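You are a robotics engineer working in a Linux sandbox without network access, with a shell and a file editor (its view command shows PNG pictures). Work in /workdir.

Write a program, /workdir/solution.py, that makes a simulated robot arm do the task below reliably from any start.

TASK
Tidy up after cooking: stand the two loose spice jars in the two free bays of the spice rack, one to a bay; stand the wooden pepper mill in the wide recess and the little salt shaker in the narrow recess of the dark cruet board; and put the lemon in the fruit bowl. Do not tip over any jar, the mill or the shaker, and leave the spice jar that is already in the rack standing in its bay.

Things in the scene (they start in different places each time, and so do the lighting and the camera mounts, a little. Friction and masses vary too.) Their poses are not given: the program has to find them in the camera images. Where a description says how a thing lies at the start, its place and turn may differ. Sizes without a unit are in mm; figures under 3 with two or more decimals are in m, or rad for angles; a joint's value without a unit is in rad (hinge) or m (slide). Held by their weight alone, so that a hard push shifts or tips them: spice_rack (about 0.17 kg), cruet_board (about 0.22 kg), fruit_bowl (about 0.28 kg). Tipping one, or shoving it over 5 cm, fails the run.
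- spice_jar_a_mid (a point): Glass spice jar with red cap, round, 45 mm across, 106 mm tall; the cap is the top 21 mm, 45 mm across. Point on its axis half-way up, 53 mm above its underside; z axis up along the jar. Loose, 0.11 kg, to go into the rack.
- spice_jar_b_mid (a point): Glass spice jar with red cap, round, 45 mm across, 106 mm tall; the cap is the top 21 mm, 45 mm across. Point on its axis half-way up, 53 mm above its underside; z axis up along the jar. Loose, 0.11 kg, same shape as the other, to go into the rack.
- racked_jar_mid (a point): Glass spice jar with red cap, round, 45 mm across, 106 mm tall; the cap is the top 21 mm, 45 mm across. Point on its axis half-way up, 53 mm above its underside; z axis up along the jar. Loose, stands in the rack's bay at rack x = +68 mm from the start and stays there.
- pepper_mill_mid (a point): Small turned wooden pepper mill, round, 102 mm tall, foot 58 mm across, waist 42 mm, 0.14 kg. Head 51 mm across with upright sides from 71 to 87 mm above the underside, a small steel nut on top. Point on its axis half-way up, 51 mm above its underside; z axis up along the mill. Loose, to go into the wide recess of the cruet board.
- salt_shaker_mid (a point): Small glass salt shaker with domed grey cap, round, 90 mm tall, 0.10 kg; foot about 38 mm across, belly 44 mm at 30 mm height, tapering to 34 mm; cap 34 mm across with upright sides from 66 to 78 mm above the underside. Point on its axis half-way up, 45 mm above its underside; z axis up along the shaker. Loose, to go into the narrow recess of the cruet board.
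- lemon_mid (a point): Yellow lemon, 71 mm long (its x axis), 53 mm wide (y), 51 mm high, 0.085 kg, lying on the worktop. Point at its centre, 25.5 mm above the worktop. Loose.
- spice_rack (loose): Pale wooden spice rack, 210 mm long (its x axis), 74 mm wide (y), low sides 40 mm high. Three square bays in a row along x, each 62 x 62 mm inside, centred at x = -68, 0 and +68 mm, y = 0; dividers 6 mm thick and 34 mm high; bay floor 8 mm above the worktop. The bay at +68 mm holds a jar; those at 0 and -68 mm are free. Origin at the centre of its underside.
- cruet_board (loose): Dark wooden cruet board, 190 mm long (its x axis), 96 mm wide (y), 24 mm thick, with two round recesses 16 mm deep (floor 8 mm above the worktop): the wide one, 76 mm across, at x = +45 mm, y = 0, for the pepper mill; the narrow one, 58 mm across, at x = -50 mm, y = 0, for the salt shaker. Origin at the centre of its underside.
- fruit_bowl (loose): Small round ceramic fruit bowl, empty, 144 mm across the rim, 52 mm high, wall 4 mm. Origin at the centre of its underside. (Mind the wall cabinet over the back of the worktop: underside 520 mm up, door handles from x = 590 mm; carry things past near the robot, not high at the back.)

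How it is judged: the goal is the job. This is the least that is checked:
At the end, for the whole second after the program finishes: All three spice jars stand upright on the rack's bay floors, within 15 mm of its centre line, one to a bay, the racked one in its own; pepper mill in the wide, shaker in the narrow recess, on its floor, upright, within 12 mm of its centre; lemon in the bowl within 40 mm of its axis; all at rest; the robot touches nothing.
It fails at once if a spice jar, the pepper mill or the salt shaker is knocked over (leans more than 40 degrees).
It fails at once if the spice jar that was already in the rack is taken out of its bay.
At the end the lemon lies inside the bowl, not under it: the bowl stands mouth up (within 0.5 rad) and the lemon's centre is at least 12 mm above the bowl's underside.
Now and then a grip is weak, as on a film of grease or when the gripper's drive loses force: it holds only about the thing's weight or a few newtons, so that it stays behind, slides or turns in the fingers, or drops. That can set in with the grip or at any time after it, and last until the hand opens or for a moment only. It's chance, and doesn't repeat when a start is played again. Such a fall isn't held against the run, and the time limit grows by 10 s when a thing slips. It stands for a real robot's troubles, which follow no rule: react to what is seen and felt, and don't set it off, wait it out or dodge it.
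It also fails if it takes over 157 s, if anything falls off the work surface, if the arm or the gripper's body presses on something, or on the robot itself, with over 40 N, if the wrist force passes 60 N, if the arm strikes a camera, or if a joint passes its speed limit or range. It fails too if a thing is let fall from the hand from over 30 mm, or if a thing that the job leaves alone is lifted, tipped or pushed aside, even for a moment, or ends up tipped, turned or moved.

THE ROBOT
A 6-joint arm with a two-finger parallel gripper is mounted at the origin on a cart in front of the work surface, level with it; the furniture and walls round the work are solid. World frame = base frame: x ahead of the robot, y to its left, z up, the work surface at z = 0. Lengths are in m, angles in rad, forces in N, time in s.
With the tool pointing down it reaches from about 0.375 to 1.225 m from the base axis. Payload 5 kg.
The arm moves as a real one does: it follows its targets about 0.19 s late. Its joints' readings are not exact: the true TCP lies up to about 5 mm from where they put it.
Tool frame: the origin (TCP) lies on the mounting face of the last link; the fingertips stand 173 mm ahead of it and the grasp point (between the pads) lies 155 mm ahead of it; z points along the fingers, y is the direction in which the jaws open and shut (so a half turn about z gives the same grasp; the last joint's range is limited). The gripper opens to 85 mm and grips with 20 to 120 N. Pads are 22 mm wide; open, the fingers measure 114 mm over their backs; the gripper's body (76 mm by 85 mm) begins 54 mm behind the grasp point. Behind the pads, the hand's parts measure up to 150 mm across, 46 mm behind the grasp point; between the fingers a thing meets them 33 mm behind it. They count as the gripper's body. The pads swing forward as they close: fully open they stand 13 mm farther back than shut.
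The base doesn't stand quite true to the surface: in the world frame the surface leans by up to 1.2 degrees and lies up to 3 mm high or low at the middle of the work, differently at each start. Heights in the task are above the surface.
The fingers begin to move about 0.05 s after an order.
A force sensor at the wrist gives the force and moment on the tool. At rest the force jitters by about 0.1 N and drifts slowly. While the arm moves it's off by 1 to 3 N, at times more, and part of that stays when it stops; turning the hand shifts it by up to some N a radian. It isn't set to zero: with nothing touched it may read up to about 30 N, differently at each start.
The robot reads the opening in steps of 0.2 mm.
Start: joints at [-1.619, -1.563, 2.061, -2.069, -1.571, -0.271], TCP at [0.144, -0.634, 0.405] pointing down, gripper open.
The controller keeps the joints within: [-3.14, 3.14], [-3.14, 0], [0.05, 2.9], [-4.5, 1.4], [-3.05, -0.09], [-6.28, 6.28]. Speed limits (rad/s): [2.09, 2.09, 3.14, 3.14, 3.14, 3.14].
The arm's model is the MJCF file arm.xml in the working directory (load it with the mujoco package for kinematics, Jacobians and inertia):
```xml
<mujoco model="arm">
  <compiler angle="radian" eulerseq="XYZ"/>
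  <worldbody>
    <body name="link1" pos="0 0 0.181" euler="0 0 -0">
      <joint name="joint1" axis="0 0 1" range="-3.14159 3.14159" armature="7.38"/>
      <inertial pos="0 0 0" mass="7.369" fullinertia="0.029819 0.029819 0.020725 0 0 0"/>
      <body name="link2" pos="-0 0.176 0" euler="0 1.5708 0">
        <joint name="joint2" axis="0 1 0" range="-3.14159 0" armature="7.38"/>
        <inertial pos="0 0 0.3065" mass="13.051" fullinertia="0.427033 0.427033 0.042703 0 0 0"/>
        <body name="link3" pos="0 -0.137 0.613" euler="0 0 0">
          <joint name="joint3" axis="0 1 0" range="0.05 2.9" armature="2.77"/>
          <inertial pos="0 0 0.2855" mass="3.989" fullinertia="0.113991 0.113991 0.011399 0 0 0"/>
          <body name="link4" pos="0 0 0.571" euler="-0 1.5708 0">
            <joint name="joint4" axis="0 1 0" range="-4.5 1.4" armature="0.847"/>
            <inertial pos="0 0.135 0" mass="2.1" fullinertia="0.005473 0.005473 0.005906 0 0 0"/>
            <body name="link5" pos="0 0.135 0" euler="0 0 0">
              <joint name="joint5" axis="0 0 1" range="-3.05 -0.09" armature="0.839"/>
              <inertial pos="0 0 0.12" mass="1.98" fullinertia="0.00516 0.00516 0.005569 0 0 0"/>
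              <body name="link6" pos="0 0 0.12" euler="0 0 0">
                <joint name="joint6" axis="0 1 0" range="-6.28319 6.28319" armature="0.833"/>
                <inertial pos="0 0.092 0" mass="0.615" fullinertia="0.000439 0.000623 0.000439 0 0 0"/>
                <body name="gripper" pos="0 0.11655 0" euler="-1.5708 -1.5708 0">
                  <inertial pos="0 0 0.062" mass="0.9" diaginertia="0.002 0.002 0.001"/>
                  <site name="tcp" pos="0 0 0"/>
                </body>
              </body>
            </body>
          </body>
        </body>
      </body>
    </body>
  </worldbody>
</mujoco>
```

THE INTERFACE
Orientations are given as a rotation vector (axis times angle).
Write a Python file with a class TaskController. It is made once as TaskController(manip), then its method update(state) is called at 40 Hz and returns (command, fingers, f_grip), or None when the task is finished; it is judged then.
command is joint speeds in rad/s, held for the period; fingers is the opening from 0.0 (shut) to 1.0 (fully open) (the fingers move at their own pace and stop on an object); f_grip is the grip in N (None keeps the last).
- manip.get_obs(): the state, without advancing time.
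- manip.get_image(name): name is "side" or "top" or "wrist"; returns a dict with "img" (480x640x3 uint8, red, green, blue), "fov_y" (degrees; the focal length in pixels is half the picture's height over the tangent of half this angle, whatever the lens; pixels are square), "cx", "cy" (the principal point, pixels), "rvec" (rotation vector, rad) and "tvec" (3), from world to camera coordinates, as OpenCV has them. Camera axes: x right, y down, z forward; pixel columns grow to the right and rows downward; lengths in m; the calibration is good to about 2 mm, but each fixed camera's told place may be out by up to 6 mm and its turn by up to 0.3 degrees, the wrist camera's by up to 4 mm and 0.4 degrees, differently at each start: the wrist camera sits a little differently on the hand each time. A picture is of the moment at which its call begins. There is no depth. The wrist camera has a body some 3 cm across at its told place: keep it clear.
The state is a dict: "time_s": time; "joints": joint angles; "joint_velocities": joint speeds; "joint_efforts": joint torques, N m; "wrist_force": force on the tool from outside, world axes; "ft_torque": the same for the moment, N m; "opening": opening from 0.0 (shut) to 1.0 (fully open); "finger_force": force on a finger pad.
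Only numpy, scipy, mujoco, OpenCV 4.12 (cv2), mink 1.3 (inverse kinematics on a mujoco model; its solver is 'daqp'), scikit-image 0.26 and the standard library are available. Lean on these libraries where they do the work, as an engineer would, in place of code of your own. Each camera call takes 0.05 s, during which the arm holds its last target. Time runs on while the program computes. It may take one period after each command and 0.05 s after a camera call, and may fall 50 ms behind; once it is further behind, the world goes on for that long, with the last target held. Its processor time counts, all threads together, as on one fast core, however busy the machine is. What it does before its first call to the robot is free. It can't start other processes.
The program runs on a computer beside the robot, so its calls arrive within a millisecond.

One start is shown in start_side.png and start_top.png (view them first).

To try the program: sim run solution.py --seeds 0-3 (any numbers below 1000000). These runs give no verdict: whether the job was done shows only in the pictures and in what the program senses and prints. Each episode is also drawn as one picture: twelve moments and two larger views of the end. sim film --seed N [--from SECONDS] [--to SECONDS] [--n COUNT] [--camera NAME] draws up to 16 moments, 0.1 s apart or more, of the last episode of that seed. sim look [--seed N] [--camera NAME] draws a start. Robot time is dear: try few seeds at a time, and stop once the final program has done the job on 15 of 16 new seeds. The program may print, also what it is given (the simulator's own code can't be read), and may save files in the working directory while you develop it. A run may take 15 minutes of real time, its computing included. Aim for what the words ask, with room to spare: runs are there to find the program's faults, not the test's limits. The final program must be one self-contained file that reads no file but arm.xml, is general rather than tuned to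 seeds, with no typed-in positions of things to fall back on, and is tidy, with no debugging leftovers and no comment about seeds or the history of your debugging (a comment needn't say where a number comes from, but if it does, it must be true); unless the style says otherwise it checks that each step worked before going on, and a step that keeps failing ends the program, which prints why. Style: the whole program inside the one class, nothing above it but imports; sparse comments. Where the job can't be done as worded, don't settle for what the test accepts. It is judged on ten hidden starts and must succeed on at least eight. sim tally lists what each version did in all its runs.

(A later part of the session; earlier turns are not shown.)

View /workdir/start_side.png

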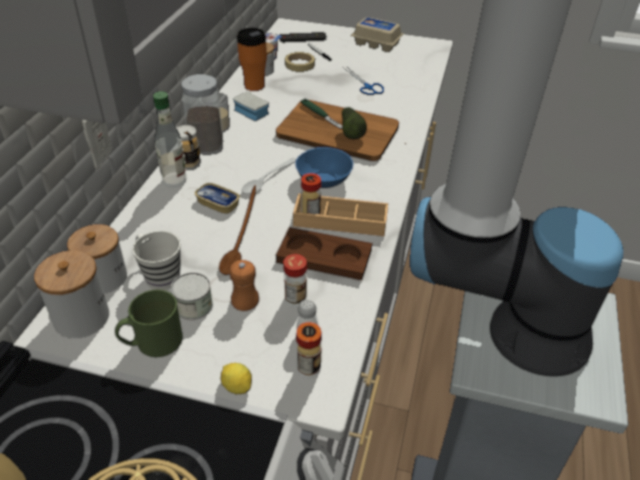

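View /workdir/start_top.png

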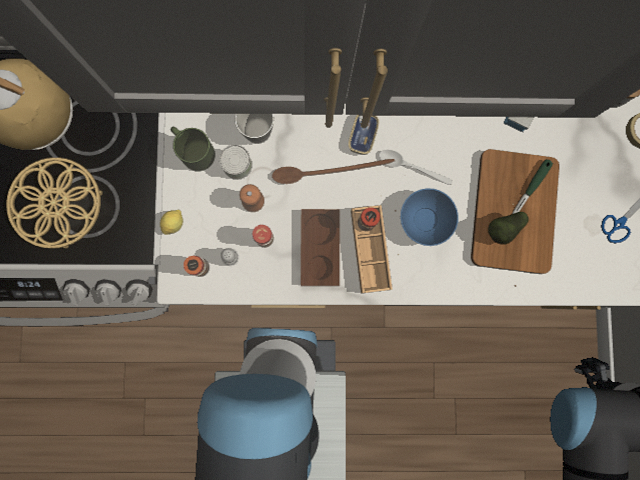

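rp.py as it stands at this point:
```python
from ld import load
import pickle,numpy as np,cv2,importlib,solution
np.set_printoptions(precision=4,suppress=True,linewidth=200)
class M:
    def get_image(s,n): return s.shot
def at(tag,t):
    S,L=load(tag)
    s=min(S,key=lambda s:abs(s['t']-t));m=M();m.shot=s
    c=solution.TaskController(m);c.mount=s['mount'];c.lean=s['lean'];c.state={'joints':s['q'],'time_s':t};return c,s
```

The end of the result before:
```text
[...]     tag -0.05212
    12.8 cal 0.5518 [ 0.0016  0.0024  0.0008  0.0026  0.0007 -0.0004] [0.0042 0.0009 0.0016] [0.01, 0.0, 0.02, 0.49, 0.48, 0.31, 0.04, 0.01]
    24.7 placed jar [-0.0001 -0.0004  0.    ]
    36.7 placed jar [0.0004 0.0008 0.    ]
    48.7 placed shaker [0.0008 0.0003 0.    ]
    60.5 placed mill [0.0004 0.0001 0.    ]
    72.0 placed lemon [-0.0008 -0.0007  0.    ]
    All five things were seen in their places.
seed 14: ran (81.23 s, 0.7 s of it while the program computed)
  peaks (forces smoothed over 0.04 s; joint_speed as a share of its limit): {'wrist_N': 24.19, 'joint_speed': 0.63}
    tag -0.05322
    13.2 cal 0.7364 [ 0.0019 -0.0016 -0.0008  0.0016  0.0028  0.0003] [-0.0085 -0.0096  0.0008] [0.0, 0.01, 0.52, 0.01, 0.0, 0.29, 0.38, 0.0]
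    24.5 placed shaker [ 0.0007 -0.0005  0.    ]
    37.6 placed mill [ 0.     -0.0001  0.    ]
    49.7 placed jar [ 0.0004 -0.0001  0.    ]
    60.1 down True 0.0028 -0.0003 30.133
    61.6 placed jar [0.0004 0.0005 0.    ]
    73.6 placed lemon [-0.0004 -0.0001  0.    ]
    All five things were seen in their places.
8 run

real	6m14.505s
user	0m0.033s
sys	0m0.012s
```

```bash
cd /workdir; python - <<'E'
import re,glob,cv2,numpy as np
seed=None
for l in open('l1.txt'):
    if l.startswith('seed'):seed=l.split()[1]
    m=re.search(r'locate (\w+) \[(.*)\]',l)
    if m:
        v=np.array(m[2].split(),float)
        if np.hypot(*v[:2])>.0018:print(seed,l.strip())
fs=[l.split()[-1] for l in open('l1.txt') if 'drawn' in l]
o=[cv2.imread(f)[675:] for f in fs]
o=[cv2.resize(i,None,fx=.8,fy=.8) for i in o]
cv2.imwrite('m.png',np.vstack([np.hstack(o[k:k+2]) for k in range(0,8,2)]))
E
grep rims l1.txt
```

View /workdir/m.png

```text
8: 51.5 locate lemon [ 0.0012  0.0038  0.     -0.14  ]
9: 54.3 locate board [-0.0019 -0.0001  0.     -0.0015]
    13.0 rims 83.7873 21.0442
    13.1 rims 40.804 10.044
    13.0 rims 66.5952 16.0311
    13.0 rims 63.2945 18.4934
    13.0 rims 46.8053 9.0479
    13.1 rims 88.7018 22.4282
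    12.8 rims 61.6345 18.4246
    13.2 rims 36.8824 7.0846
```

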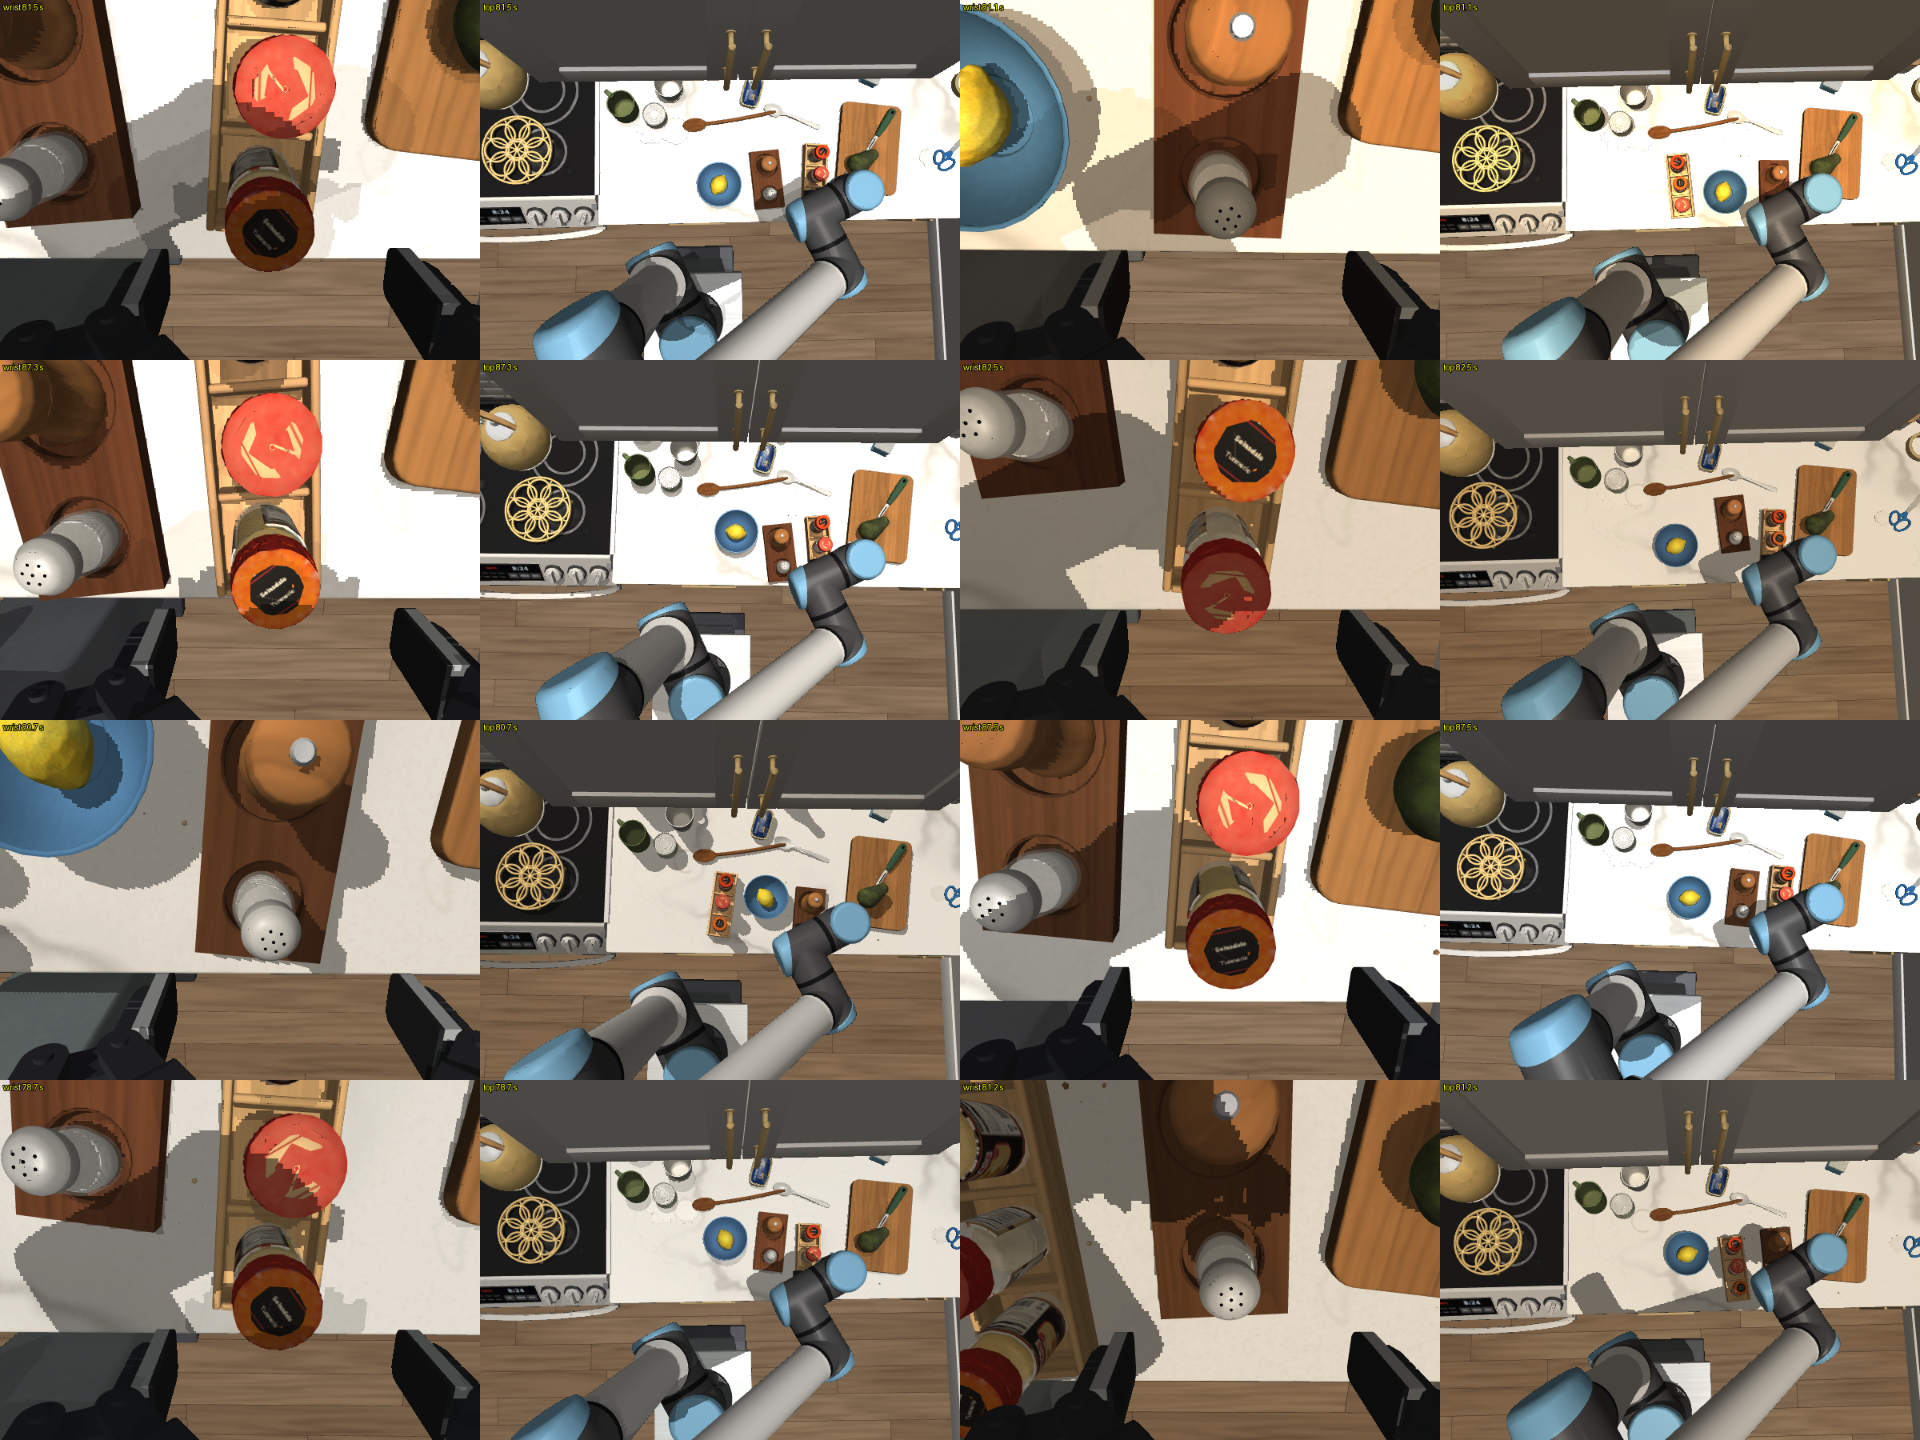

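```bash
cd /workdir; rm -f pics/look_*; for s in $(seq 100 139); do sim look --seed $s --camera top; done > looks.txt; cat > t4.py <<'E'
from rp import *
ref=pickle.load(open('data/s0.pkl','rb'))['top']
g0=cv2.cvtColor(ref['img'],cv2.COLOR_RGB2GRAY)
sift=cv2.SIFT_create();mask=np.zeros_like(g0);mask[110:270]=255
k0,d0=sift.detectAndCompute(g0,mask)
o=[];P=[]
for l in open('looks.txt'):
    im=cv2.imread(l.split()[-1])[...,::-1].copy()
    k,d=sift.detectAndCompute(cv2.cvtColor(im,cv2.COLOR_RGB2GRAY),None)
    ms=[a for a,b in cv2.BFMatcher().knnMatch(d0,d,2) if a.distance<.75*b.distance]
    A,_=cv2.estimateAffinePartial2D(np.float32([k[a.trainIdx].pt for a in ms]),np.float32([k0[a.queryIdx].pt for a in ms]))
    im=cv2.warpAffine(im,A,(640,480),borderMode=cv2.BORDER_REPLICATE,flags=cv2.INTER_CUBIC)
    m=M();m.shot=dict(ref,img=im);c=solution.TaskController(m);c.note=lambda *a:print(a[1],'%.2f'%a[2],end=' ')
    v=c.look('top')
    try:c.search_top(v);c.search(v,'jar',c.things)
    except RuntimeError as e:print(e);o.append(im[120:320,140:520]);continue
    print()
    P.append([t.pose for t in c.holders+c.items])
    for t in c.things:
        for p in c.project(v,c.posed(t.marks,t.pose)):cv2.putText(im,t.kind[0].upper(),(int(p[0])-5,int(p[1])+5),0,.5,(0,255,0),2)
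    o.append(im[120:320,140:520])
P=np.array(P);print(P.min(0),P.max(0))
cv2.imwrite('m.png',np.vstack([np.hstack(o[k:k+5]) for k in range(0,40,5)])[...,::-1])
E
python t4.py; python - <<'E'
from rp import *
S,L=load('-0.05779') if 0 else load('-0.08613')
o=[]
for z in (.04,.06,.08,.1):
    r=[]
    for i in (3,4):
        c,s=at('-0.08613',S[i]['t']);c.mount=S[-1]['mount'];c.lean=S[-1]['lean'];v=c.look()
        r.append(c.flatten(v,v.val,z,np.array([[.56,0],[.76,.32]]),.0007))
    o.append(np.dstack([r[0],r[1],r[1]]))
cv2.imwrite('m2.png',(np.vstack([np.hstack(o[:2]),np.hstack(o[2:])])*230).clip(0,255).astype('u1'))
E
```

View /workdir/m.png

View /workdir/m2.png

```text
bowl 0.29 board 0.52 rack 0.37 lemon 0.38 mill 0.79 jar 0.31 jar 0.24 jar 0.18 jar 0.01 
bowl 0.37 board 0.53 rack 0.36 lemon 0.38 mill 1.00 jar 0.40 jar 0.38 jar 0.27 jar 0.02 
bowl 0.38 board 0.51 rack 0.39 lemon 0.37 mill 0.77 jar 0.28 jar 0.27 jar 0.17 jar -0.01 
bowl 0.37 board 0.53 rack 0.39 lemon 0.38 mill 0.83 jar 0.42 jar 0.37 jar 0.26 jar 0.02 
bowl 0.38 board 0.52 rack 0.40 lemon 0.37 mill 0.93 jar 0.38 jar 0.36 jar 0.23 jar -0.00 
bowl 0.38 board 0.55 rack 0.40 lemon 0.39 mill 0.92 jar 0.37 jar 0.36 jar 0.25 jar 0.02 
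bowl 0.37 board 0.45 rack 0.39 lemon 0.38 mill 0.71 jar 0.42 jar 0.33 jar 0.23 jar -0.01 
bowl 0.38 board 0.53 rack 0.37 lemon 0.38 mill 0.89 jar 0.39 jar 0.38 jar 0.28 jar 0.01 
bowl 0.38 board 0.52 rack 0.34 lemon 0.36 mill 0.65 jar 0.38 jar 0.34 jar 0.21 jar -0.01 
bowl 0.38 board 0.54 rack 0.38 lemon 0.38 mill 0.97 jar 0.39 jar 0.36 jar 0.24 jar 0.00 
bowl 0.37 board 0.52 rack 0.36 lemon 0.38 mill 0.66 jar 0.37 jar 0.32 jar 0.22 jar -0.01 
bowl 0.38 board 0.45 rack 0.33 lemon 0.37 mill 0.73 jar 0.36 jar 0.33 jar 0.24 jar -0.00 
bowl 0.39 board 0.52 rack 0.39 lemon 0.37 mill 0.85 jar 0.35 jar 0.31 jar 0.24 jar 0.01 
bowl 0.37 board 0.52 rack 0.39 lemon 0.37 mill 0.95 jar 0.35 jar 0.29 jar 0.23 jar 0.00 
bowl 0.38 board 0.55 rack 0.41 lemon 0.37 mill 1.01 jar 0.38 jar 0.35 jar 0.26 jar 0.03 
bowl 0.38 board 0.52 rack 0.39 lemon 0.37 mill 0.78 jar 0.42 jar 0.18 jar 0.07 jar 0.03 
bowl 0.38 board 0.51 rack 0.35 lemon 0.38 mill 0.75 jar 0.28 jar 0.20 jar 0.18 jar -0.00 
bowl 0.38 board 0.50 rack 0.42 lemon 0.36 mill 0.77 jar 0.36 jar 0.33 jar 0.25 jar -0.00 
bowl 0.37 board 0.54 rack 0.39 lemon 0.37 mill 0.91 jar 0.38 jar 0.37 jar 0.28 jar 0.01 
bowl 0.37 board 0.52 rack 0.40 lemon 0.37 mill 1.08 jar 0.42 jar 0.33 jar 0.27 jar 0.02 
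bowl 0.36 board 0.53 rack 0.40 lemon 0.39 mill 0.86 jar 0.37 jar 0.37 jar 0.27 jar 0.02 
bowl 0.35 board 0.47 rack 0.40 lemon 0.37 mill 0.72 jar 0.26 jar 0.21 jar 0.15 jar -0.03 
bowl 0.35 board 0.47 rack 0.33 lemon 0.35 mill 0.66 jar 0.21 jar 0.20 jar 0.15 jar -0.05 
bowl 0.37 board 0.52 rack 0.39 lemon 0.37 mill 0.82 jar 0.37 jar 0.35 jar 0.23 jar 0.00 
bowl 0.38 board 0.53 rack 0.41 lemon 0.38 mill 0.99 jar 0.38 jar 0.36 jar 0.27 jar 0.01 
bowl 0.34 board 0.52 rack 0.39 lemon 0.36 mill 0.84 jar 0.27 jar 0.23 jar 0.18 jar -0.01 
bowl 0.37 board 0.53 rack 0.40 lemon 0.39 mill 0.99 jar 0.35 jar 0.34 jar 0.27 jar 0.01 
bowl 0.38 board 0.51 rack 0.36 lemon 0.36 mill 0.72 jar 0.26 jar 0.26 jar 0.21 jar -0.03 
bowl 0.37 board 0.51 rack 0.38 lemon 0.38 mill 0.82 jar 0.41 jar 0.36 jar 0.26 jar 0.00 
bowl 0.37 board 0.52 rack 0.40 lemon 0.37 mill 0.56 jar 0.36 jar 0.32 jar 0.20 jar -0.02 
bowl 0.37 board 0.53 rack 0.39 lemon 0.37 mill 1.04 jar 0.37 jar 0.36 jar 0.25 jar 0.00 
bowl 0.37 board 0.52 rack 0.34 lemon 0.39 mill 0.96 jar 0.35 jar 0.34 jar 0.25 jar 0.00 
bowl 0.37 board 0.52 rack 0.36 lemon 0.38 mill 0.86 jar 0.39 jar 0.39 jar 0.23 jar 0.01 
bowl 0.37 board 0.53 rack 0.40 lemon 0.38 mill 0.77 jar 0.29 jar 0.26 jar 0.16 jar 0.02 
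bowl 0.39 board 0.53 rack 0.40 lemon 0.38 mill 1.08 jar 0.38 jar 0.31 jar 0.29 jar 0.02 
bowl 0.37 board 0.53 rack 0.39 lemon 0.38 mill 0.77 jar 0.30 jar 0.27 jar 0.17 jar 0.01 
bowl 0.37 board 0.52 rack 0.41 lemon 0.38 mill 0.93 jar 0.41 jar 0.36 jar 0.21 jar 0.01 
bowl 0.37 board 0.52 rack 0.41 lemon 0.39 mill 0.87 jar 0.36 jar 0.30 jar 0.27 jar 0.02 
bowl 0.37 board 0.51 rack 0.34 lemon 0.38 mill 0.62 jar 0.19 jar 0.15 jar 0.11 jar -0.04 
bowl 0.38 board 0.52 rack 0.40 lemon 0.36 mill 0.89 jar 0.33 jar 0.30 jar 0.19 jar 0.02 
[[ 0.398  -0.393   0.      0.    ]
 [ 0.422  -0.393   0.     -0.1047]
 [ 0.434  -0.408   0.     -0.1571]
 [ 0.38    0.018   0.      0.    ]
 [ 0.368   0.018   0.      0.    ]
 [ 0.374   0.012   0.      0.    ]
 [ 0.362  -0.006   0.      0.    ]] [[ 0.533  -0.027   0.      0.    ]
 [ 0.527  -0.036   0.      0.1047]
 [ 0.512  -0.03    0.      0.1047]
 [ 0.578   0.273   0.      0.    ]
 [ 0.584   0.27    0.      0.    ]
 [ 0.575   0.264   0.      0.    ]
 [ 0.575   0.267   0.      0.    ]]
```

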